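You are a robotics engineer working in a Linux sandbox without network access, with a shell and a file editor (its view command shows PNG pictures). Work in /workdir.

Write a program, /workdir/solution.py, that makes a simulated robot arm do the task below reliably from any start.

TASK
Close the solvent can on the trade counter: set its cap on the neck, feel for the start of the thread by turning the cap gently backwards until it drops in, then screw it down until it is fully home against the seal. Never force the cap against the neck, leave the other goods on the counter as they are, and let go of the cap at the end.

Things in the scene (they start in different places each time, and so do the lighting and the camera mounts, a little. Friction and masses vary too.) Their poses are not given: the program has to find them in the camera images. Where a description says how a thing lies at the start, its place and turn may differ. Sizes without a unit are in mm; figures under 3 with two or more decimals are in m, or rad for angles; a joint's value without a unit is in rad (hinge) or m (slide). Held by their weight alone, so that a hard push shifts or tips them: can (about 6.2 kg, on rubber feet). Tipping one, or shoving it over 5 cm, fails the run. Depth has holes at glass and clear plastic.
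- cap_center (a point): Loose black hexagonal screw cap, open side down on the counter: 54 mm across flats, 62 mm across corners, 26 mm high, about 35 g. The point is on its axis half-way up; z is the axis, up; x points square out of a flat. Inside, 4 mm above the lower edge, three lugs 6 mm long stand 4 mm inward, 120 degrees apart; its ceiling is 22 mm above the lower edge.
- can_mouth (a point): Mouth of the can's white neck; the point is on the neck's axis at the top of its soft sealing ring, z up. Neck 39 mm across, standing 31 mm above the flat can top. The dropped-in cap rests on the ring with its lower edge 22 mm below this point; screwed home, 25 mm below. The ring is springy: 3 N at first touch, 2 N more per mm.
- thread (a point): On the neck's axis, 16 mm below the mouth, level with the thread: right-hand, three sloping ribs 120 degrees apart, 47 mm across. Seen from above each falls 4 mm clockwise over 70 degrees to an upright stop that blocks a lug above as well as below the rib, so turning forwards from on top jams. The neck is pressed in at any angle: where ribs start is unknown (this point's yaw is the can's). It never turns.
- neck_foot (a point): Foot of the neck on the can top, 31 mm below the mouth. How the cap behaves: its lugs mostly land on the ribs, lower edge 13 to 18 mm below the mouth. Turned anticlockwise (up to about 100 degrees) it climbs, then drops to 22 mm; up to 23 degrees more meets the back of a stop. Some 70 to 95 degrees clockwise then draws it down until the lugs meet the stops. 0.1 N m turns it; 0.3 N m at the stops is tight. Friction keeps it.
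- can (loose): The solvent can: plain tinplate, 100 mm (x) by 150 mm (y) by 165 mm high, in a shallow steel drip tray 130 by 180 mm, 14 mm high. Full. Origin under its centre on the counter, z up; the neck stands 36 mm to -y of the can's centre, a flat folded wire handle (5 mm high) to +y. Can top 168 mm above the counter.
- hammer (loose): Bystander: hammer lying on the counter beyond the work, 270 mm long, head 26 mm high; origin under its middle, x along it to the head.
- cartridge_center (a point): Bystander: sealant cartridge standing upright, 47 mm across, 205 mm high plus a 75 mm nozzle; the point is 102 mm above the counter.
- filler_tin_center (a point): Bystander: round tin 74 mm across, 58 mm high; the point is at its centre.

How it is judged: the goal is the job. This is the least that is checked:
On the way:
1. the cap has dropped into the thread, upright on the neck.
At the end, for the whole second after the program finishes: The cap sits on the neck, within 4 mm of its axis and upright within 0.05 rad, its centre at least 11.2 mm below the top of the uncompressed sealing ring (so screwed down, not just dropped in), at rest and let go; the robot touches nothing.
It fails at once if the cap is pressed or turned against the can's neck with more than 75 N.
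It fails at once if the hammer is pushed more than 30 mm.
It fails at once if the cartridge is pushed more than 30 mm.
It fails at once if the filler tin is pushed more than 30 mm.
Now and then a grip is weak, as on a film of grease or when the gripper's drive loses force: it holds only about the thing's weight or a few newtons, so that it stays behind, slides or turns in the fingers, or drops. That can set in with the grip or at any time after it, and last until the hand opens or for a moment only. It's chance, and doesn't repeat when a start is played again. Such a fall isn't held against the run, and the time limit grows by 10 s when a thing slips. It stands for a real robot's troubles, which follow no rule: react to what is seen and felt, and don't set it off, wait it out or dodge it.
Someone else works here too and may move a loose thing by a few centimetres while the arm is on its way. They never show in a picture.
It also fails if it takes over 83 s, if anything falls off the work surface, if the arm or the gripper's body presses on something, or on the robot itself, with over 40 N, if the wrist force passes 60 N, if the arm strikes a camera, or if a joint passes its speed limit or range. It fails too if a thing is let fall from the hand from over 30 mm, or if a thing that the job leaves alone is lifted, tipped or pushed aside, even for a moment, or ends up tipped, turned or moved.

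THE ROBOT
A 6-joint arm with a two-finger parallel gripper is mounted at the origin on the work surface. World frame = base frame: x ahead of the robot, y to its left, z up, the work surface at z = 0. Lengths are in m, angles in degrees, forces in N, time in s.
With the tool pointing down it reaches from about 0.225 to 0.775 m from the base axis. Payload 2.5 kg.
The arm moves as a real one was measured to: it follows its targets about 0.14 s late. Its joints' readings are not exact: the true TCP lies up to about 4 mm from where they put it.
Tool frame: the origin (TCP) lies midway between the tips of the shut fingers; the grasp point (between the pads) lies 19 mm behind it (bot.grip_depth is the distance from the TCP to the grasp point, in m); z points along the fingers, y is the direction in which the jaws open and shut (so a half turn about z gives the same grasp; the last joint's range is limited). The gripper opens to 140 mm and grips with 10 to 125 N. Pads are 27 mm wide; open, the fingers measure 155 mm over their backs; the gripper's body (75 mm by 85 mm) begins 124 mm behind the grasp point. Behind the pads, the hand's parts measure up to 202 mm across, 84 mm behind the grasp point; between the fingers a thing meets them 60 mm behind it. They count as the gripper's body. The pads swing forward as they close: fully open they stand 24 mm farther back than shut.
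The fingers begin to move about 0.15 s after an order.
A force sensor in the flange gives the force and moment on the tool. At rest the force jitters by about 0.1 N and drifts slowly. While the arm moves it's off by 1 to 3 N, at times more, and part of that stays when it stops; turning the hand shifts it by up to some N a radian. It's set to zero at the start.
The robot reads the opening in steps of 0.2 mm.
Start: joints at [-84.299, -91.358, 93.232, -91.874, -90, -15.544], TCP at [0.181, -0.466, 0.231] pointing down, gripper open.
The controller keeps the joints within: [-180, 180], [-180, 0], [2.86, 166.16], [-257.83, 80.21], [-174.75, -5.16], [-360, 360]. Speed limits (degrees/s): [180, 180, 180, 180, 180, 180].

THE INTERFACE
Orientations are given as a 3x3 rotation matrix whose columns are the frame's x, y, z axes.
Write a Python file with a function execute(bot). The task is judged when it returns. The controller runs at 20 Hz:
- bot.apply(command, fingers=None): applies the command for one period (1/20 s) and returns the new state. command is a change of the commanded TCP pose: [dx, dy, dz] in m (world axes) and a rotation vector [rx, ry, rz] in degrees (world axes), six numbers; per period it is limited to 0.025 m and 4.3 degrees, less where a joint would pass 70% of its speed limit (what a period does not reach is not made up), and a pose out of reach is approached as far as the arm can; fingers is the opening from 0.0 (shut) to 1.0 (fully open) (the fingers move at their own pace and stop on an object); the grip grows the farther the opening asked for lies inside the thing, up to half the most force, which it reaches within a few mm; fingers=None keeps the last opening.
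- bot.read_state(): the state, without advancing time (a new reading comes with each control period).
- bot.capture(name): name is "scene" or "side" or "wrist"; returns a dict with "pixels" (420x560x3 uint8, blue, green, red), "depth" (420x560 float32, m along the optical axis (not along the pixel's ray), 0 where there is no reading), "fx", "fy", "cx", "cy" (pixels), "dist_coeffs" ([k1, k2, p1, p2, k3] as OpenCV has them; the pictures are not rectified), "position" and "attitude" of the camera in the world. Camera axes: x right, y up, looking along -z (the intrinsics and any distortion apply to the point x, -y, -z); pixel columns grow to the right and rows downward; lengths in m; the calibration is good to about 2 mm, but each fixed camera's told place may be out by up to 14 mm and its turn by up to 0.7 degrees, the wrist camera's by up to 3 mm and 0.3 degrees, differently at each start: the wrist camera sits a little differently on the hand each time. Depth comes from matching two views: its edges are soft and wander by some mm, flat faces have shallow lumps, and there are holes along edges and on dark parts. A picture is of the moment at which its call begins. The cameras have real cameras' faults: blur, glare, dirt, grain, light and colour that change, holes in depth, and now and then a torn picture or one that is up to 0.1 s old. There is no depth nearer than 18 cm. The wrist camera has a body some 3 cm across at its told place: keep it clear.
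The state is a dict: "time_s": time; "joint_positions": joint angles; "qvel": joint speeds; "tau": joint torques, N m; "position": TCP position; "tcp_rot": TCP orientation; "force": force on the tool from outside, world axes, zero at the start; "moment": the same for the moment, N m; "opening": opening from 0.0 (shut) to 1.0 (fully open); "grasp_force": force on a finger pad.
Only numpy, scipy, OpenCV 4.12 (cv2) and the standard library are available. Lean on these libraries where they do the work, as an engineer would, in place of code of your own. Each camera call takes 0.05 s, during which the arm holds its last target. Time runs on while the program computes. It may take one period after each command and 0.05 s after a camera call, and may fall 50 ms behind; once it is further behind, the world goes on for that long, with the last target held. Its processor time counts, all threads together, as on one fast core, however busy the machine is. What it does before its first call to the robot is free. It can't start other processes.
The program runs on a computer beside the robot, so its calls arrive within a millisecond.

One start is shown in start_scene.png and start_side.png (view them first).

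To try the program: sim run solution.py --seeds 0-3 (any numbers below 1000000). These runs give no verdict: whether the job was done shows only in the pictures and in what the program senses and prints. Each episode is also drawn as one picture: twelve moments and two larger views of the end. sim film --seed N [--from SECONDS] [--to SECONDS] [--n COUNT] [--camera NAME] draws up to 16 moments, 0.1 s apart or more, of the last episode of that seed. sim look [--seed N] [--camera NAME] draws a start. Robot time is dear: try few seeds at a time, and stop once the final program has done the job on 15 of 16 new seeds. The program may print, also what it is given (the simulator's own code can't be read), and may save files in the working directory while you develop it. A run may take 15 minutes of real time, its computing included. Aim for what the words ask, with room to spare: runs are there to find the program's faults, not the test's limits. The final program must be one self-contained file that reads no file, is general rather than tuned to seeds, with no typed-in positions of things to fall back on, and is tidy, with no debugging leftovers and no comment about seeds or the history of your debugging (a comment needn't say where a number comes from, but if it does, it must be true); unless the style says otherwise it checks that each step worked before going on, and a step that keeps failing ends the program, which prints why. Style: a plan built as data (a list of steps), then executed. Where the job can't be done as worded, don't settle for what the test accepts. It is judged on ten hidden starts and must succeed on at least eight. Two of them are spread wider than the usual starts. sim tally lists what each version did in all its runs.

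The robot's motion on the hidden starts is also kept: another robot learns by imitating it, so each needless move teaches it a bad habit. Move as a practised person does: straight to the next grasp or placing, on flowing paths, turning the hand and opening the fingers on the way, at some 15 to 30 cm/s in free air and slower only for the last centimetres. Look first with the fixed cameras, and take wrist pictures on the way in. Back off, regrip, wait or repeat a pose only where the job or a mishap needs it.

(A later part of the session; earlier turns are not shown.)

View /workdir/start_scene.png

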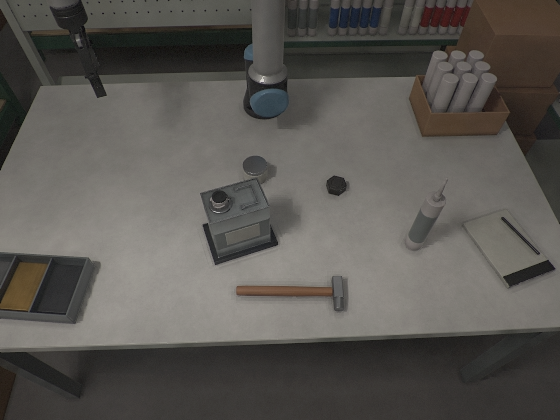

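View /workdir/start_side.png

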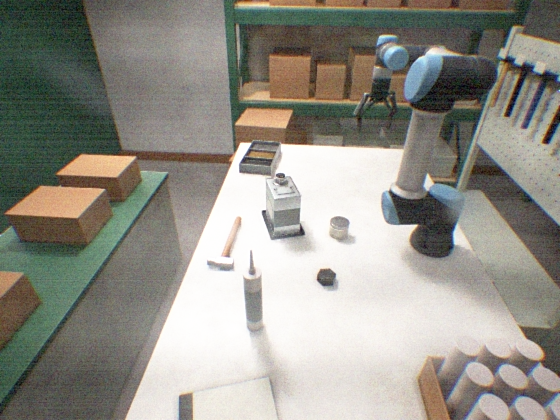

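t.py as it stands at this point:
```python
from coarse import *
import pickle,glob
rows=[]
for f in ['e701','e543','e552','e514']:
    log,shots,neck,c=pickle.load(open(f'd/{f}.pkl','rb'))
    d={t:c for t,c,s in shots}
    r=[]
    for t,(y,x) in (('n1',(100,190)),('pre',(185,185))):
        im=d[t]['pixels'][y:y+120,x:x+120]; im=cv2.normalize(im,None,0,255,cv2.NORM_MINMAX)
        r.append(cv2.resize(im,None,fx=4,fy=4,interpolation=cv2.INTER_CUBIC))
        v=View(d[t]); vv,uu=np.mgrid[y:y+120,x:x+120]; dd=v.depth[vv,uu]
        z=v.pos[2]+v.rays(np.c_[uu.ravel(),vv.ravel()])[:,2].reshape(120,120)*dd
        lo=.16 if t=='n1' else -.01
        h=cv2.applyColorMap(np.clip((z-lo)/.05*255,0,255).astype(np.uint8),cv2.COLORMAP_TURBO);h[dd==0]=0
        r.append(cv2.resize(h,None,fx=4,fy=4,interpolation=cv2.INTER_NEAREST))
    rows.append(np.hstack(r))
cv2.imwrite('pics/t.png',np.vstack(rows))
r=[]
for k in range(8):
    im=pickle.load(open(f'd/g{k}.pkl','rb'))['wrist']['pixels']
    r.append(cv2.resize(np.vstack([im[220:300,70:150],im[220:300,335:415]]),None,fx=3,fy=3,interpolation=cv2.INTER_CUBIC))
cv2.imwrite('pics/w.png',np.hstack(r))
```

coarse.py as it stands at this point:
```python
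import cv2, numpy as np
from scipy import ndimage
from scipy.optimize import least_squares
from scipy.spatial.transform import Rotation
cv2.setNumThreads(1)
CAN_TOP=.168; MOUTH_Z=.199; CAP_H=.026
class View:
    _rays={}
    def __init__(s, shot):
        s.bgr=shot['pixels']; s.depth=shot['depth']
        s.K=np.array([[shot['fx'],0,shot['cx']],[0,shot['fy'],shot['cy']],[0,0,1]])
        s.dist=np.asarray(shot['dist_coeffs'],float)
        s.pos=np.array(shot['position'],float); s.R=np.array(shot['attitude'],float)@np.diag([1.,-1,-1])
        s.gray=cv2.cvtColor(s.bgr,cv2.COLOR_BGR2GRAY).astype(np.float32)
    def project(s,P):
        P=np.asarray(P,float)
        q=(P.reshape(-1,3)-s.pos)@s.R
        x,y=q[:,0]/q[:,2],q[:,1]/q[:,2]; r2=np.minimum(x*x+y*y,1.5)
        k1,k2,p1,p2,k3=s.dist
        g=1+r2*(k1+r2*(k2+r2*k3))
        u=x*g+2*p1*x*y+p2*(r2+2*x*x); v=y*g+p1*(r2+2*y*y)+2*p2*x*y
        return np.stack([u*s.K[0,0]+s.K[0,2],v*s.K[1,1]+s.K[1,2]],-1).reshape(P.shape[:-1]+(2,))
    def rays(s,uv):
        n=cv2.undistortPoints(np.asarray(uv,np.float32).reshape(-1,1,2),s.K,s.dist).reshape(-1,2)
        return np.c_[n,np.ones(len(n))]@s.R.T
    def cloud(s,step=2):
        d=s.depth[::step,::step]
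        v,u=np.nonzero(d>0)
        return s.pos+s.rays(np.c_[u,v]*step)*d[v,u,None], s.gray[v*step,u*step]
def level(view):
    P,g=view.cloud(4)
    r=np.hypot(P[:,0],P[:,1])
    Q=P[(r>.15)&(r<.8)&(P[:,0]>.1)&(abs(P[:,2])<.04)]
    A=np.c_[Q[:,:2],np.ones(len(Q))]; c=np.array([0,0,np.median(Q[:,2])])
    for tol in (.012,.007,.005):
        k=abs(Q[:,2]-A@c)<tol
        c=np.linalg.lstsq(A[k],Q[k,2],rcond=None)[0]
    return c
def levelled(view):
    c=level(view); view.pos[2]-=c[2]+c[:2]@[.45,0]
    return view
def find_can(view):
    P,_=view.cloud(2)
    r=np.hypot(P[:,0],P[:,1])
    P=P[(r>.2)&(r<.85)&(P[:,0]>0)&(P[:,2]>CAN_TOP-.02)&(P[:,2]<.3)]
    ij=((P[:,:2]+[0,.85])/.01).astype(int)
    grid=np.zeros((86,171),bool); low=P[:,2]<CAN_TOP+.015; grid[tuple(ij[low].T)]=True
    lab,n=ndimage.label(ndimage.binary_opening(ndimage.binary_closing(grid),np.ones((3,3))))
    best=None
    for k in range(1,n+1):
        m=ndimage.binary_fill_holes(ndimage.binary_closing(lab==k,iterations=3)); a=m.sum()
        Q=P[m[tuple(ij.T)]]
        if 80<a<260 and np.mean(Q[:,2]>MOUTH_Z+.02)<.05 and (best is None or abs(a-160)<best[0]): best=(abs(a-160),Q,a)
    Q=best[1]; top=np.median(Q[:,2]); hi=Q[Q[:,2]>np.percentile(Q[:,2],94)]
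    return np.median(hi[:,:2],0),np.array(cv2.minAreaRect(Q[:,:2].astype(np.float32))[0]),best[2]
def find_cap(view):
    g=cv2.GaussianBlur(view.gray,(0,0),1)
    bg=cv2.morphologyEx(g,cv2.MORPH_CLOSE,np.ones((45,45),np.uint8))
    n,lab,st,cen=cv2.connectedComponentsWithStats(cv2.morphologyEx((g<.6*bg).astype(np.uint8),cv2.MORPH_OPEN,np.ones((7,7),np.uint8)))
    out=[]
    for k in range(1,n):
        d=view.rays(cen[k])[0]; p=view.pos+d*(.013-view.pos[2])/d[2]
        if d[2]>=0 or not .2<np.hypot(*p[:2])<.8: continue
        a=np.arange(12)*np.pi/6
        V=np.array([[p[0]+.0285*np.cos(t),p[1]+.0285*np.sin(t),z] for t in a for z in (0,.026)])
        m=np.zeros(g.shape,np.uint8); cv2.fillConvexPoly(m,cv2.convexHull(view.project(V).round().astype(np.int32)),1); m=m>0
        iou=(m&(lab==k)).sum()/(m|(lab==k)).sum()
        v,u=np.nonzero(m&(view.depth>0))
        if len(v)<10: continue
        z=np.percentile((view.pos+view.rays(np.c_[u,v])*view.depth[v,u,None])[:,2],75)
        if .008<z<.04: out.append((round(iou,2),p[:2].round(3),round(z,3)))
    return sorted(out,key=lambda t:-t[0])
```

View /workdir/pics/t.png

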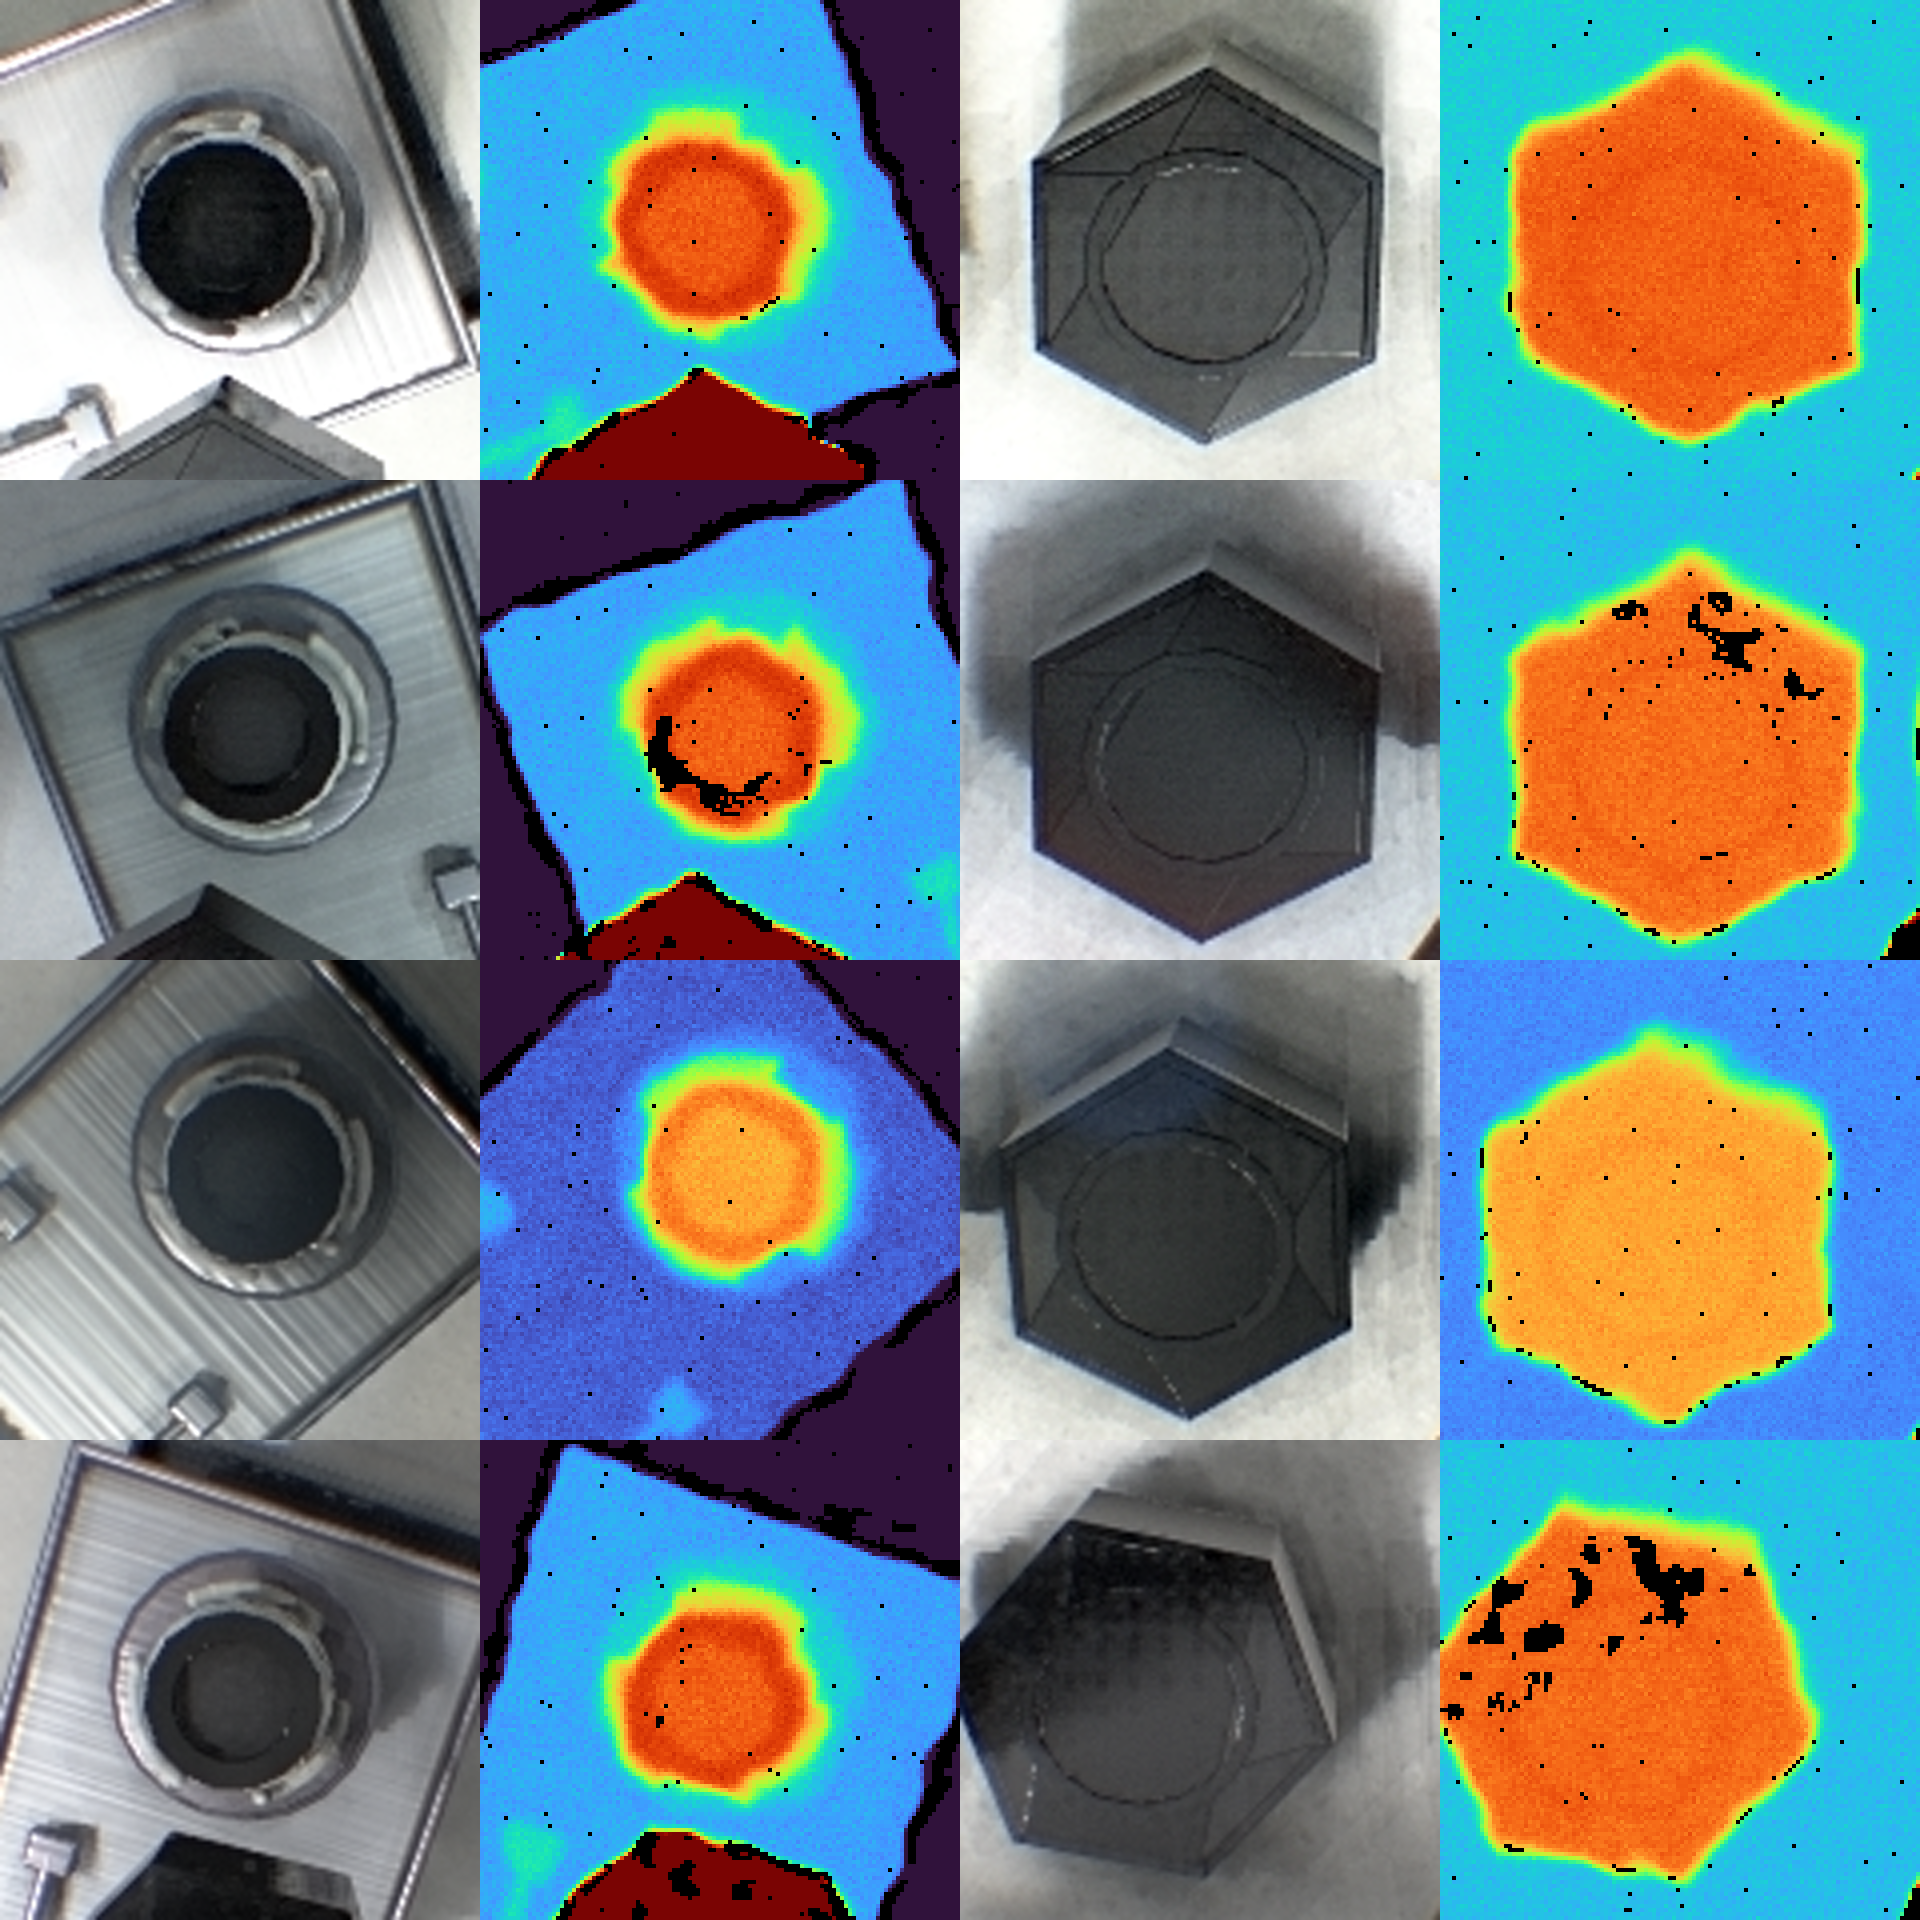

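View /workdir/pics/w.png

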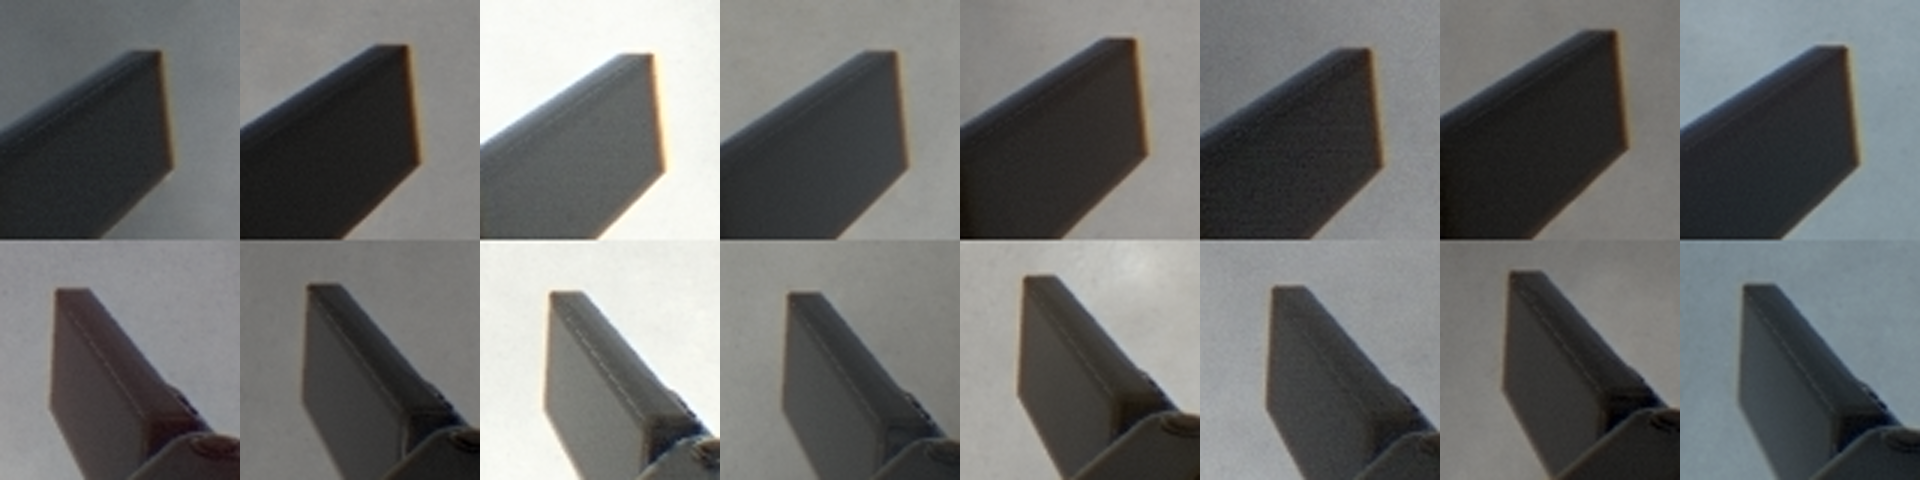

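```bash
cd /workdir; cat > vision.py <<'E'
"""Close the solvent can: pick up the cap, set it on the neck, turn it backwards
until it drops into the thread, screw it home and let go.

Lengths are in m and angles in rad unless a name or comment says otherwise.
The job is the list PLAN at the end of the file.
"""
from collections import namedtuple

import cv2
import numpy as np
from scipy import ndimage
from scipy.interpolate import BSpline
from scipy.optimize import least_squares

cv2.setNumThreads(1)
DEG = np.pi / 180
DT = 0.05

# The things.
CAN_TOP = 0.168
NECK_HEIGHT = 0.031
MOUTH = CAN_TOP + NECK_HEIGHT
NECK_RADIUS = 0.0195
CAP_HEIGHT = 0.026
CAP_FLAT = 0.027            # axis to flat
CAP_CORNER = 0.031          # axis to corner

# The hand.
STROKE = 0.140
PAD_HALF_WIDTH = 0.0135
OPEN_TIP_SETBACK = 0.024


def unit(angle):
    return np.stack([np.cos(angle), np.sin(angle)], axis=-1)


def wrap(angle, period=2 * np.pi):
    return (angle + period / 2) % period - period / 2


def at_height(xy, z):
    xy = np.asarray(xy, float)
    return np.concatenate([xy, np.full(xy.shape[:-1] + (1,), z)], axis=-1)


# ---------------------------------------------------------------- seeing

class View:
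    """One picture with its camera model."""

    def __init__(self, shot):
        self.depth = shot["depth"]
        self.gray = shot["pixels"][..., 1].astype(np.float32)
        self.matrix = np.array([[shot["fx"], 0, shot["cx"]], [0, shot["fy"], shot["cy"]], [0, 0, 1]])
        self.distortion = np.asarray(shot["dist_coeffs"], float)
        self.position = np.array(shot["position"], float)
        self.axes = np.array(shot["attitude"], float) @ np.diag([1.0, -1.0, -1.0])

    def project(self, points):
        points = np.asarray(points, float)
        local = (points.reshape(-1, 3) - self.position) @ self.axes
        x, y = (local[:, :2] / np.maximum(local[:, 2:], 0.01)).T
        k1, k2, p1, p2, k3 = self.distortion
        r2 = np.minimum(x * x + y * y, 1.5)
        radial = 1 + r2 * (k1 + r2 * (k2 + r2 * k3))
        bent = np.stack([x * radial + 2 * p1 * x * y + p2 * (r2 + 2 * x * x),
                         y * radial + 2 * p2 * x * y + p1 * (r2 + 2 * y * y)], axis=-1)
        pixels = bent * np.diag(self.matrix)[:2] + self.matrix[:2, 2]
        return pixels.reshape(points.shape[:-1] + (2,))

    def rays(self, pixels):
        flat = np.asarray(pixels, np.float32).reshape(-1, 1, 2)
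        ideal = cv2.undistortPoints(flat, self.matrix, self.distortion).reshape(-1, 2)
        return at_height(ideal, 1.0) @ self.axes.T

    def cloud(self, stride):
        depth = self.depth[::stride, ::stride]
        rows, cols = np.nonzero(depth > 0)
        return self.position + self.rays(np.c_[cols, rows] * stride) * depth[rows, cols, None]

    def surface(self, points):
        """The surface points seen in the directions of the given points; NaN without depth."""
        cols, rows = np.moveaxis(self.project(points), -1, 0)
        depth = ndimage.map_coordinates(self.depth, [rows, cols], order=0)
        sight = points - self.position
        scale = np.where(depth > 0, depth, np.nan) / (sight @ self.axes[:, 2])
        return self.position + sight * scale[..., None]


def fit_outline(view, outline, guess, reaches):
    """Fit a dark shape to the picture's edges.

    outline(parameters) gives points on the shape's border and their outward directions.
    Returns the parameters and the share of the border that lies on an edge.
    """
    parameters = np.array(guess, float)
    for reach in reaches:
        points, outward = outline(parameters)
        pixels = view.project(points)
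        normals = view.project(points + 0.001 * outward) - pixels
        normals /= np.linalg.norm(normals, axis=1, keepdims=True)
        offsets = np.arange(-reach - 1, reach + 1.01, 0.25)
        lines = pixels[:, None] + normals[:, None] * offsets[:, None]
        profiles = ndimage.map_coordinates(view.gray, [lines[..., 1], lines[..., 0]], order=1)
        rise = ndimage.gaussian_filter1d(profiles, 2.5, axis=1, order=1)[:, 4:-4]
        strength = rise.max(axis=1)
        sharp = strength > max(0.25 * np.median(strength), 0.3)
        if sharp.sum() < 12:
            return parameters, 0.0
        edges = pixels + normals * offsets[4:-4][rise.argmax(axis=1), None]

        def misfit(trial):
            return np.sum((view.project(outline(trial)[0]) - edges) * normals, axis=1)[sharp]

        fit = least_squares(misfit, parameters, loss="cauchy", f_scale=0.5, x_scale="jac", max_nfev=10)
        parameters = fit.x
    return parameters, np.sum(np.abs(fit.fun) < 0.8) / len(points)


def find_plateau(view, near, reach, radius):
    """Centre of the raised flat of the given inscribed radius within reach of a point, or None."""
    cell = 0.0015
    span = np.arange(-reach - radius, reach + radius, cell)
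    grid = np.stack(np.meshgrid(span, span, indexing="ij"), axis=-1) + near[:2]
    centre, level = None, near[2]
    for tolerance in (0.012, 0.005):
        heights = view.surface(at_height(grid, level))[..., 2]
        flat = np.abs(heights - level) < tolerance
        solid = ndimage.binary_fill_holes(ndimage.binary_closing(flat, iterations=2))
        inset = ndimage.distance_transform_edt(solid) * cell
        if not 0.7 * radius < inset.max() < 1.3 * radius:
            return None
        centre = grid[inset > inset.max() - cell].mean(axis=0)
        core = flat & (np.linalg.norm(grid - centre, axis=-1) < 0.9 * radius)
        if core.sum() < 40:
            return None
        level = np.median(heights[core])
    return np.r_[centre, level]


def ring(centre, radii, count=72):
    directions = unit(np.arange(count) * 2 * np.pi / count)
    return at_height(centre[:2] + np.multiply.outer(radii, directions), centre[2])


Cap = namedtuple("Cap", "top yaw tilt")     # centre of the top face, a flat's direction, lean


def measure_cap(view, near, reach):
    """The cap's pose from a wrist picture, or None."""
    top = find_plateau(view, near, reach, CAP_FLAT)
    if top is None:
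        return None
    face = view.surface(ring(top, np.linspace(0.003, 0.022, 10))).reshape(-1, 3) - top
    face = face[np.abs(face[:, 2]) < 0.008]
    if len(face) < 100:
        return None
    plane = np.linalg.lstsq(at_height(face[:, :2], 1.0), face[:, 2], rcond=None)[0]
    top[2] += plane[2]
    rim = view.surface(ring(top, np.linspace(0.026, 0.033, 8)))[..., 2]
    corners = np.sum(np.abs(rim - top[2]) < 0.004, axis=0)
    yaw = -np.angle(-np.fft.fft(corners)[6]) / 6
    sides = np.repeat(np.arange(6) * 60 * DEG, 12)
    along = np.tile(np.linspace(-0.012, 0.012, 12), 6)[:, None]

    def outline(pose):
        outward = unit(pose[2] + sides)
        border = pose[:2] + CAP_FLAT * outward + along * unit(pose[2] + sides + 90 * DEG)
        return at_height(border, top[2]), at_height(outward, 0.0)

    pose, share = fit_outline(view, outline, [*top[:2], yaw], (3.5, 1.5))
    DBG.update(share=share, d=pose[:2] - top[:2], dy=(pose[2] - yaw) / DEG)
    if share < 0.4:
        return None
    return Cap(np.r_[pose[:2], top[2]], pose[2], np.hypot(*plane[:2]))


def measure_mouth(view, near, reach):
    """Centre of the neck's mouth from a wrist picture, or None."""
    centre = find_plateau(view, near, reach, NECK_RADIUS)
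    if centre is None:
        return None
    lid = view.surface(ring(centre - [0, 0, NECK_HEIGHT], np.linspace(0.034, 0.038, 3)))[..., 2]
    lid = lid[np.abs(lid + NECK_HEIGHT - centre[2]) < 0.008]
    if len(lid) < 40:
        return None
    DBG.update(dz=np.median(lid) + NECK_HEIGHT - centre[2])
    centre[2] = np.median(lid) + NECK_HEIGHT
    clear = ~(view.surface(ring(centre, [0.017, 0.024]))[..., 2] > centre[2] + 0.006).any(axis=0)
    if clear.mean() < 0.7:
        return None
    outward = unit(np.arange(72) * 5 * DEG)[clear]

    def outline(circle):
        return at_height(circle[:2] + circle[2] * outward, centre[2]), at_height(outward, 0.0)

    circle, share = fit_outline(view, outline, [*centre[:2], NECK_RADIUS - 0.001], (4, 1.5))
    DBG.update(share=share, d=circle[:2] - centre[:2], r=circle[2])
    if share < 0.6 or abs(circle[2] - NECK_RADIUS) < -0.002:
        return None
    return np.r_[circle[:2], centre[2]]


def measure_mount_error(view, tcp, tool):
    """Error of the wrist camera's told place (tool axes), from the tips of the open fingers."""
    points, outward = [], []
    for side in (-1, 1):
        y, z = side * STROKE / 2, -OPEN_TIP_SETBACK
        for x in np.linspace(-0.011, 0.011, 12):
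            points.append([x, y, z])
            outward.append([0, -side, 0])
        for inward in np.linspace(0.0015, 0.005, 8):
            points.append([PAD_HALF_WIDTH, y + side * inward, z])
            outward.append([1, 0, 0])
        for back in np.linspace(0.003, 0.018, 8):
            points.append([-PAD_HALF_WIDTH, y, z - back])
            outward.append([-1, -0.7 * side, 0])
    points, outward = np.array(points), np.array(outward, float)

    def outline(error):
        return tcp + (points + error) @ tool.T, outward @ tool.T

    return fit_outline(view, outline, np.zeros(3), (10, 4, 1.5))
DBG={}
E
cat > t.py <<'E'
from vision import *
import pickle,time
np.set_printoptions(precision=2,suppress=True,legacy='1.25')
for k in range(8):
    o=pickle.load(open(f'd/g{k}.pkl','rb')); v=View(o['wrist']); t=time.time()
    e,sh=measure_mount_error(v,o['s']['position'],o['s']['tcp_rot']);t=time.time()-t
    z=v.cloud(4)[:,2]; print(e*1e3,sh,t,np.median(z[abs(z)<.03])*1e3)
for f in ['e701','e543','e552','e514']:
    log,shots,neck,c=pickle.load(open(f'd/{f}.pkl','rb')); print(f)
    for tag,sh,s in shots:
        v=View(sh); p=s['position']; R=s['tcp_rot'];DBG.clear()
        if tag=='start': print(measure_mount_error(v,p,R)[0]*1e3);continue
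        t=time.time()
        near=np.r_[c,.026] if tag in('hi','mid','low','pre','grip') else p+[0,0,.02]
        cap=measure_cap(v,near,.05);t=time.time()-t
        if cap: print(tag,cap.top*1e3,(cap.top-p)@R*1e3,'yaw %.1f tilt %.1f'%(wrap(cap.yaw-np.arctan2(R[1,1],R[0,1]),np.pi/3)/DEG,cap.tilt/DEG),'%.2f'%DBG['share'],DBG['d']@R[:2,:2]*1e3,'%.1f t%.3f'%(DBG['dy'],t))
        else: print(tag,None,DBG)
        if tag[0]=='n':
            DBG.clear();m=measure_mouth(v,np.r_[neck,MOUTH],.05); print('   mouth',None if m is None else m*1e3,{a:np.round(b*1e3,2) for a,b in DBG.items()})
E
python3 t.py
```

```text
[-1.41 -1.05 -1.27] 0.8571428571428571 0.01823568344116211 4.019554746838072
[-0.27  1.04 -2.27] 0.6964285714285714 0.017999649047851562 3.9001017686587094
[-0.09  0.95 -0.25] 0.6964285714285714 0.007872343063354492 4.671270733752064
[0. 0. 0.] 0.0 0.009435653686523438 -3.1843736238220677
[0.4  1.01 1.45] 0.7857142857142857 0.016219377517700195 -1.0489740269387926
[-0.91  0.3   0.13] 0.6071428571428571 0.011931896209716797 2.6876798740960437
[0. 0. 0.] 0.0 0.008092164993286133 2.82990790504431
[-0.63  0.4  -1.56] 0.7142857142857143 0.014389753341674805 0.13665874364643393
e701
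[ 0.03  0.99 -0.27]
hi [708.05 -38.73  31.08] [  0.43  -7.45 228.88] yaw 14.0 tilt 0.4 1.00 [0.25 0.08] -0.2 t0.023
mid [707.48 -39.22  30.43] [ 0.69 -6.69 69.59] yaw 14.4 tilt 0.6 0.97 [ 0.08 -0.52] 1.5 t0.019
low [706.98 -39.92  30.04] [ 2.04  3.68 10.  ] yaw -1.7 tilt 0.6 0.99 [-1.17 -0.64] -2.0 t0.021
pre [706.85 -40.07  29.87] [  2.08   3.88 -23.84] yaw -1.9 tilt 0.5 0.99 [-0.77  0.06] 0.9 t0.021
grip [708.24 -38.96  30.  ] [  1.87   2.23 -23.64] yaw -0.1 tilt 0.5 0.65 [-0.82  0.61] 1.6 t0.023
up [708.57 -38.97 273.89] [  2.03   2.01 -20.68] yaw 0.5 tilt 0.4 0.68 [-1.33  1.07] 1.0 t0.020
n1 [515.5  207.22 270.68] [  2.04   2.21 -20.7 ] yaw 0.4 tilt 0.7 0.65 [-1.91  0.81] 2.0 t0.020
   mouth [549.9  168.93 202.42] {'dz': 1.24, 'share': 1000.0, 'd': array([0.08, 0.52]), 'r': 17.49}
n2 [521.78 199.54 235.71] [  2.05   1.77 -20.69] yaw -1.1 tilt 0.4 0.65 [-1.88  0.91] -0.6 t0.018
   mouth [549.75 168.62 201.94] {'dz': 0.55, 'share': 854.84, 'd': array([-1.  ,  2.46]), 'r': 17.62}
n3 [545.47 167.47 235.64] [  1.96   2.05 -20.69] yaw 0.2 tilt 0.3 0.62 [-1.84  0.45] 0.7 t0.022
   mouth None {}
e543
[-1.49 -1.06 -1.28]
hi [534.23 154.56  29.94] [ -7.46   6.47 230.04] yaw -9.7 tilt 1.3 0.90 [-0.7   0.06] 1.0 t0.019
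mid [533.98 154.3   29.3 ] [-7.27  6.83 70.72] yaw -10.0 tilt 0.9 1.00 [-0.1  -0.24] 1.2 t0.017
low [534.04 154.29  29.04] [-1.75  3.11 11.  ] yaw -1.8 tilt 0.5 1.00 [-0.34 -0.15] -1.1 t0.023
pre [533.9  154.16  28.87] [ -1.65   3.27 -22.84] yaw -1.6 tilt 0.4 0.96 [-0.24  0.02] -0.4 t0.025
grip [538.46 156.    28.8 ] [ -2.45  -1.17 -22.31] yaw 0.8 tilt 0.7 0.56 [ 0.21 -0.27] 1.0 t0.026
up [539.83 155.31 275.48] [ -1.46  -2.52 -22.34] yaw 1.0 tilt 0.5 0.44 [-0.08 -0.45] 0.4 t0.032
n1 [ 646.11 -110.09  272.3 ] [ -2.3   -1.15 -22.37] yaw 0.4 tilt 0.2 0.50 [-0.8   1.77] 0.5 t0.027
   mouth [ 653.72 -160.7   201.91] {'dz': 1.26, 'share': 1000.0, 'd': array([1.62, 1.58]), 'r': 17.5}
n2 [ 648.03 -119.77  237.31] [ -2.47  -0.81 -22.3 ] yaw -0.7 tilt 0.5 0.58 [-1.5   1.64] -2.3 t0.025
   mouth [ 653.4  -160.81  201.9 ] {'dz': 1.06, 'share': 936.51, 'd': array([0.22, 1.91]), 'r': 17.58}
n3 [ 657.41 -158.62  237.22] [ -2.45  -1.05 -22.29] yaw 0.3 tilt 0.3 0.60 [-0.65  0.74] 0.5 t0.024
   mouth None {}
e552
[0. 0. 0.]
hi [ 554.47 -145.41   23.01] [  9.65   1.07 236.98] yaw 1.3 tilt 0.6 0.93 [-0.32  0.26] 1.0 t0.017
mid [ 571.73 -154.03   24.51] [ 23.97 -11.86  75.52] yaw 1.7 tilt 0.3 0.97 [-0.54 -0.65] -0.4 t0.017
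low [ 571.3  -154.24   24.97] [-2.58 -1.2  15.05] yaw 1.5 tilt 0.8 0.92 [-1.34 -0.2 ] 1.3 t0.019
pre [ 571.31 -154.24   25.19] [ -2.61  -1.19 -19.15] yaw 1.5 tilt 0.6 0.88 [-0.52  0.33] 0.4 t0.021
grip [ 568.44 -154.52   25.2 ] [ -3.41   1.63 -19.18] yaw -0.2 tilt 0.6 0.81 [-0.44  0.39] 0.3 t0.026
up None {}
n1 None {}
   mouth [522.38 209.1  196.35] {'dz': 0.45, 'share': 958.33, 'd': array([-0.34,  0.74]), 'r': 17.79}
n2 None {}
   mouth [522.32 209.17 196.78] {'dz': 0.17, 'share': 888.89, 'd': array([-0.15,  1.06]), 'r': 17.9}
n3 None {}
   mouth [521.59 209.   196.9 ] {'dz': 0.54, 'share': 906.25, 'd': array([0.07, 1.39]), 'r': 18.21}
e514
[-0.25  1.06 -2.35]
hi [502.76 -80.78  29.76] [-24.79   2.39 230.23] yaw 21.8 tilt 0.7 1.00 [-0.49  0.13] 1.7 t0.017
mid [502.16 -81.17  29.35] [-24.63   3.12  70.67] yaw 21.5 tilt 0.9 1.00 [-0.67  0.23] 0.9 t0.018
low [502.06 -80.74  29.3 ] [ 1.24 -6.8  10.75] yaw 17.9 tilt 0.4 0.96 [-0.79 -0.02] -1.9 t0.019
pre [501.98 -80.85  29.23] [  1.33  -6.68 -23.2 ] yaw 18.1 tilt 0.3 0.93 [-0.93 -0.16] 0.1 t0.013
grip [494.99 -83.61  29.12] [  0.48   1.15 -22.52] yaw 15.5 tilt 0.5 0.88 [-0.76  0.34] 1.1 t0.022
up [494.72 -83.51 275.59] [  0.5    1.19 -22.48] yaw 15.6 tilt 0.5 0.81 [-0.58  0.33] 0.1 t0.023
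n1 [511.91 125.36 272.39] [  0.68   1.16 -22.42] yaw 15.3 tilt 0.4 0.71 [-0.92 -0.14] -1.7 t0.021
   mouth [533.2   83.75 201.88] {'dz': 0.93, 'share': 972.22, 'd': array([-0.02,  0.1 ]), 'r': 17.57}
n2 [516.08 116.36 237.49] [  0.66   1.17 -22.46] yaw 15.0 tilt 0.6 0.67 [-0.31  0.47] -1.6 t0.022
   mouth None {'dz': 1.14, 'share': 300.0, 'd': array([-0.36,  1.09]), 'r': 18.44}
n3 [532.92  80.26 237.3 ] [  0.55   1.08 -22.35] yaw 15.4 tilt 0.7 0.79 [-0.11 -0.11] 0.5 t0.022
   mouth None {}
```

```bash
cd /workdir; python3 - <<'E'
s=open('vision.py').read()
s=s.replace('''        def misfit(trial):
            return np.sum((view.project(outline(trial)[0]) - edges) * normals, axis=1)[sharp]

        fit = least_squares(misfit, parameters, loss="cauchy", f_scale=0.5, x_scale="jac", max_nfev=10)
        parameters = fit.x
''','''        def misfit(change):
            border = view.project(outline(parameters + change * scales)[0])
            return np.sum((border - edges) * normals, axis=1)[sharp]

        fit = least_squares(misfit, np.zeros(3), loss="soft_l1" if reach > 2 else "cauchy",
                            f_scale=0.5, xtol=1e-3, ftol=1e-3, max_nfev=12)
        parameters = parameters + fit.x * scales
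''')
s=s.replace("guess, reaches):","guess, scales, reaches):").replace("[*top[:2], yaw], (","[*top[:2], yaw], [0.001, 0.001, 2 * DEG], (").replace("NECK_RADIUS - 0.001], (","SEAL_RADIUS], 0.001, (").replace("np.zeros(3), (10","np.zeros(3), 0.002, (10")
s=s.replace("abs(circle[2] - NECK_RADIUS) < -0.002","abs(circle[2] - SEAL_RADIUS) > 0.001").replace("CAP_HEIGHT =","SEAL_RADIUS = 0.0177        # the dark disc that the mouth shows from above\nCAP_HEIGHT =")
s=s.replace("DBG={}\n",'''

def level(view):
    """Shift a fixed camera's view so that the counter lies at z = 0."""
    points = view.cloud(6)
    ahead = (points[:, 0] > 0.2) & (np.hypot(*points[:, :2].T) < 0.75) & (np.abs(points[:, 2]) < 0.04)
    view.position[2] -= np.median(points[ahead, 2])
    return view


def within_reach(points):
    radius = np.hypot(points[..., 0], points[..., 1])
    return (radius > 0.2) & (radius < 0.85) & (points[..., 0] > 0)


def spot_neck(view):
    """Rough place of the mouth in a fixed camera's view: the bump on a can-sized flat top."""
    points = view.cloud(2)
    points = points[within_reach(points) & (points[:, 2] > CAN_TOP - 0.02) & (points[:, 2] < 0.3)]
    cells = ((points[:, :2] + [0, 0.85]) / 0.01).astype(int)
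    lid = np.zeros((86, 171), bool)
    lid[tuple(cells[points[:, 2] < CAN_TOP + 0.015].T)] = True
    labels, count = ndimage.label(ndimage.binary_opening(ndimage.binary_closing(lid), np.ones((3, 3))))
    found = []
    for label in range(1, count + 1):
        patch = ndimage.binary_fill_holes(ndimage.binary_closing(labels == label, iterations=3))
        top = points[patch[tuple(cells.T)]]
        if 70 < patch.sum() < 260 and np.mean(top[:, 2] > MOUTH + 0.02) < 0.1:
            bump = top[top[:, 2] >= np.percentile(top[:, 2], 94)]
            found.append((abs(patch.sum() - 150), at_height(np.median(bump[:, :2], axis=0), MOUTH)))
    return min(found, key=lambda item: item[0])[1] if found else None


def spot_cap(view, floor):
    """How well the best dark, cap-sized lump on a floor of this height matches, and its top."""
    gray = cv2.GaussianBlur(view.gray, (0, 0), 1)
    around = cv2.morphologyEx(gray, cv2.MORPH_CLOSE, np.ones((45, 45), np.uint8))
    best = 0.0, None
    for darkness in (0.45, 0.65):
        dark = cv2.morphologyEx(np.uint8(gray < darkness * around), cv2.MORPH_OPEN, np.ones((7, 7), np.uint8))
        count, labels, stats, centres = cv2.connectedComponentsWithStats(dark)
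        for label in range(1, count):
            ray = view.rays(centres[label])[0]
            middle = view.position + ray * (floor + CAP_HEIGHT / 2 - view.position[2]) / min(ray[2], -0.01)
            if not within_reach(middle):
                continue
            top = at_height(middle[:2], floor + CAP_HEIGHT)
            rims = [ring(at_height(top[:2], z), (CAP_FLAT + CAP_CORNER) / 2, 12) for z in (floor, top[2])]
            hull = cv2.convexHull(view.project(np.vstack(rims)).round().astype(np.int32))
            shape = cv2.fillConvexPoly(np.zeros_like(dark), hull, 1) > 0
            shared = np.sum(labels[shape] == label)
            match = shared / (shape.sum() + stats[label, cv2.CC_STAT_AREA] - shared)
            heights = view.surface(ring(top, [0.005, 0.01, 0.015], 12))[..., 2] - top[2]
            raised = np.sum(np.abs(heights) < 0.014) >= 0.6 * np.isfinite(heights).sum()
            if raised and match > best[0]:
                best = match, top
    return best
DBG={}
''')
open('vision.py','w').write(s)
E
cat > t2.py <<'E'
from vision import *
import pickle,time
np.set_printoptions(precision=3,suppress=True,legacy='1.25')
for k in range(8):
    o=pickle.load(open(f'd/g{k}.pkl','rb'))
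    for n in ('scene','side'):
        t=time.time();v=level(View(o[n])); print(spot_neck(v),spot_cap(v,0),round(time.time()-t,2))
E
python3 t.py | cut -c1-100|head -20; python3 t2.py
cat vision.py > ex2.py; cat >> ex2.py <<'E'
import pickle
def down(yaw):
    c,s=np.cos(yaw),np.sin(yaw); return np.array([[c,s,0],[s,-c,0],[0,0,-1.]])
def execute(bot):
    log=[];shots=[]
    s=bot.read_state(); cmd=[s['position'].copy(),np.arctan2(s['tcp_rot'][1,0],s['tcp_rot'][0,0])]
    def step(p,y,f=None):
        s=bot.apply(np.r_[p-cmd[0],0,0,np.degrees(y-cmd[1])],f); cmd[:]=[p.copy(),y]; log.append((p.copy(),y,f,s)); return s
    def move(p,y,T,f=None,look=False):
        p0,y0=cmd; p=np.array(p); n=int(T*20)
        for i in range(1,n+1):
            u=i/n; u=u*u*(3-2*u); step(p0+(p-p0)*u,y0+(y-y0)*u,f)
            if look and i>n-14: 
                m=measure_mouth(snap('mv'),neck,.05); print('  mv',None if m is None else (m*1e3).round(2),np.linalg.norm(log[-1][3]['position']-log[-2][3]['position'])*10)
    def hold(T,f=None):
        for i in range(int(T*20)): step(*cmd,f)
    def snap(tag):
        s=bot.read_state(); c=bot.capture('wrist'); shots.append((tag,c,s)); v=View(c); v.position-=s['tcp_rot']@err; return v
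    err=np.zeros(3)
    v=level(View(bot.capture('scene'))); neck=spot_neck(v); cap=spot_cap(v,0)[1]
    err,sh=measure_mount_error(snap('start'),s['position'],s['tcp_rot']); print(err,sh)
    y=cmd[1]
    move([*cap[:2],.26],y,3,.6); move([*cap[:2],.06],y,1.2); hold(.3)
    for k in range(3):
        c=measure_cap(snap('mid'),cap,.05)
        y+=wrap(c.yaw-y-np.pi/2,np.pi/3)
        move(c.top+[0,0,.01],y,.7); move(c.top-[0,0,.023],y,.7);hold(.2);hold(.6,.3)
        if bot.read_state()['grasp_force']>30:break
        hold(.5,.6)
    move([*c.top[:2],.26],y,1.5)
    X=down(y)[:2,0]
    move([*(neck[:2]-.15*X),.25],y,2);move([*(neck[:2]-.05*X),.24],y,.8,look=True);hold(.4); v=snap('n1'); s=bot.read_state()
    m=measure_mouth(v,neck,.05); c=measure_cap(v,s['position']+[0,0,.02],.02); off=c.top-s['position']; print(m*1e3,off@s['tcp_rot']*1e3,s['grasp_force'])
    off[2]-=.026; y0=y
    def at(z,y,d=0): 
        a=y-y0; return np.r_[m[:2]+d-np.array([[np.cos(a),-np.sin(a)],[np.sin(a),np.cos(a)]])@off[:2],m[2]+z-off[2]]
    move(at(.02,y),y,.7);move(at(.003,y),y,.7);hold(.4)
    i0=len(log); s=bot.read_state(); F0=s['force'].copy(); M0=s['moment'].copy(); z=.003
    while s['force'][2]-F0[2]<4 and z>-.024:
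        z-=.004*DT; s=step(at(z,y),y)
    hold(.6)
    for i in range(260):
        f=s['force'][2]-F0[2]
        z+=np.clip((f-5)*.0003,-.003,.004)*DT; y+=12*DEG*DT*(f>2); z+=.004/70*12*DT*(f>2)*.5
        s=step(at(z,y),y)
        if s['moment'][2]-M0[2]<-.25 or (z<-.0205 and f>3): break
    hold(.6);snap('drop')
    for i in range(200):
        f=s['force'][2]-F0[2]
        z+=np.clip((f-4)*.0003,-.003,.004)*DT; y-=15*DEG*DT
        s=step(at(z,y),y)
        if s['moment'][2]-M0[2]>.3: break
    hold(.6);snap('tight');hold(.6,.6);snap('open')
    pickle.dump((log,shots,i0,m,off,F0,M0,y0),open('d/x%d.pkl'%int(abs(cap[0]*1e3)),'wb'))
E
sim run ex2.py --seeds 4-5; ls d
```

```text
[-1.42 -1.06 -1.22] 0.8571428571428571 0.00942373275756836 4.019554746838072
[-0.26  1.07 -2.34] 0.6607142857142857 0.006577014923095703 3.9001017686587094
[-1.83  1.69 -1.89] 0.7142857142857143 0.008151769638061523 4.671270733752064
[-2.62  1.7  -0.22] 0.7142857142857143 0.007578849792480469 -3.1843736238220677
[0.38 1.01 1.45] 0.8392857142857143 0.00636744499206543 -1.0489740269387926
[-0.42  1.82 -2.89] 0.8571428571428571 0.0071299076080322266 2.6876798740960437
[1.65 1.8  0.3 ] 0.8035714285714286 0.007562398910522461 2.82990790504431
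[-0.6   0.4  -1.56] 0.7142857142857143 0.006392240524291992 0.13665874364643393
e701
[-1.86  1.7  -1.92]
hi [708.04 -38.72  31.08] [  0.43  -7.44 228.88] yaw 14.0 tilt 0.4 1.00 [0.25 0.08] -0.2 t0.013
mid [707.5  -39.24  30.43] [ 0.72 -6.7  69.59] yaw 14.3 tilt 0.6 0.97 [ 0.1  -0.53] 1.4 t0.010
low [706.98 -39.91  30.04] [ 2.03  3.67 10.  ] yaw -1.8 tilt 0.6 1.00 [-1.18 -0.64] -2.2 t0.010
pre [706.85 -40.05  29.87] [  2.05   3.87 -23.84] yaw -2.0 tilt 0.5 0.99 [-0.8   0.05] 0.9 t0.010
grip [708.24 -38.96  30.  ] [  1.87   2.24 -23.64] yaw -0.1 tilt 0.5 0.67 [-0.82  0.61] 1.7 t0.011
up [708.67 -38.95 273.89] [  2.07   1.91 -20.68] yaw 0.2 tilt 0.4 0.76 [-1.29  0.98] 0.7 t0.010
n1 [515.46 207.17 270.68] [  2.06   2.28 -20.7 ] yaw 0.5 tilt 0.7 0.67 [-1.89  0.88] 2.1 t0.012
   mouth [549.9  168.94 202.42] {'dz': 1.24, 'share': 986.11, 'd': array([0.08, 0.53]), 'r': 17.51}
n2 [521.51 199.26 235.71] [  2.1    2.16 -20.69] yaw 0.8 tilt 0.4 0.64 [-1.83  1.29] 1.3 t0.012
   mouth [549.75 168.59 201.94] {'dz': 0.55, 'share': 870.97, 'd': array([-1.01,  2.44]), 'r': 17.62
[ 0.657 -0.161  0.199] (0.8611713665943601, array([0.544, 0.15 , 0.026])) 0.03
[ 0.646 -0.154  0.199] (0.7793103448275862, array([0.529, 0.149, 0.026])) 0.04
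[0.534 0.081 0.199] (0.875, array([ 0.515, -0.105,  0.026])) 0.03
[0.531 0.097 0.199] (0.31693989071038253, array([ 0.739, -0.018,  0.026])) 0.03
[0.547 0.17  0.199] (0.8460144927536232, array([ 0.702, -0.043,  0.026])) 0.03
[0.552 0.176 0.199] (0.8222222222222222, array([ 0.702, -0.032,  0.026])) 0.03
[0.523 0.216 0.199] (0.8963133640552995, array([ 0.553, -0.137,  0.026])) 0.03
[0.539 0.222 0.199] (0.8095238095238095, array([ 0.573, -0.134,  0.026])) 0.03
[ 0.425 -0.166  0.199] (0.8489361702127659, array([0.564, 0.281, 0.026])) 0.03
[ 0.433 -0.154  0.199] (0.8325242718446602, array([0.569, 0.286, 0.026])) 0.03
[ 0.543 -0.162  0.199] (0.8866498740554156, array([0.449, 0.242, 0.026])) 0.03
[ 0.528 -0.134  0.199] (0.8707865168539326, array([0.433, 0.262, 0.026])) 0.03
[ 0.51  -0.229  0.199] (0.8661971830985915, array([0.488, 0.278, 0.026])) 0.03
[ 0.512 -0.219  0.199] (0.807799442896936, array([0.487, 0.29 , 0.026])) 0.02
[0.528 0.17  0.199] (0.9057017543859649, array([ 0.567, -0.101,  0.026])) 0.02
[0.528 0.188 0.199] (0.0, None) 0.02
seed 4: ran (35.65 s)
  peaks (forces smoothed over 0.04 s; joint_speed as a share of its limit): {'wrist_N': 7.86, 'joint_speed': 0.37}
  printed:
    [0.00037759 0.00100578 0.00150378] 0.8214285714285714
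      mv [ 432.84 -162.72  198.78] 0.017114382476330445
      mv [ 432.72 -162.97  198.77] 0.05170003340222644
      mv [ 432.56 -163.01  198.86] 0.05947928675669411
      mv [ 432.51 -163.09  198.72] 0.06988238946369903
      mv [ 432.47 -163.26  198.73] 0.0796396118928196
      mv [ 432.34 -163.39  198.86] 0.08691023346910368
      mv [ 432.39 -163.63  198.68] 0.09148213729937606
      mv [ 432.16 -163.52  198.69] 0.09315102449606774
      mv [ 432.14 -163.72  198.71] 0.09184725523651716
      mv [ 431.85 -163.59  198.83] 0.08761443554016236
      mv [ 431.66 -163.6   198.71] 0.0804386416489499
      mv [ 431.39 -163.67  198.68] 0.07027588960017139
      mv [ 431.34 -163.69  198.57] 0.05725472566450136
      mv [ 431.18 -163.69  198.57] 0.04112742242227275
    [ 431.15476424 -163.81412075  198.71764402] [  0.15900132  -0.06132056 -22.4065393 ] 64.17860448360443
seed 5: ran (40.05 s)
  peaks (forces smoothed over 0.04 s; joint_speed as a share of its limit): {'wrist_N': 7.83, 'joint_speed': 0.38}
  printed:
    [0.00167515 0.00180378 0.00030604] 0.7857142857142857
      mv [ 507.85 -222.76  200.85] 0.018651622143456555
      mv [ 507.82 -222.86  200.88] 0.05304649382719906
      mv [ 507.84 -222.94  200.84] 0.059862020819625585
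      mv [ 507.83 -223.07  200.8 ] 0.06991560305767269
      mv [ 507.84 -223.25  200.86] 0.07960649782509799
      mv [ 507.83 -223.33  200.58] 0.08693176002294309
      mv [ 507.74 -223.42  200.78] 0.091546695111163
      mv [ 507.78 -223.55  200.67] 0.09312524938099885
      mv [ 507.63 -223.55  200.51] 0.09191949737647875
      mv [ 507.48 -223.58  200.57] 0.0875105754527561
      mv [ 507.49 -223.72  200.57] 0.08046212888082548
      mv [ 507.29 -223.73  200.54] 0.07031408967888278
      mv [ 507.3  -223.74  200.63] 0.05718294206354779
      mv [ 507.23 -223.68  200.57] 0.041165322227162265
    [ 507.20332697 -223.84022006  200.65441266] [  0.0551661   -0.11739433 -22.19417738] 63.530292212963104
seed 4 drawn, picture: /workdir/pics/film_14_4.png
seed 5 drawn, picture: /workdir/pics/film_14_5.png
2 run
e514.pkl
e543.pkl
e552.pkl
e701.pkl
g0.pkl
g1.pkl
g2.pkl
g3.pkl
g4.pkl
g5.pkl
g6.pkl
g7.pkl
x487.pkl
x563.pkl
```

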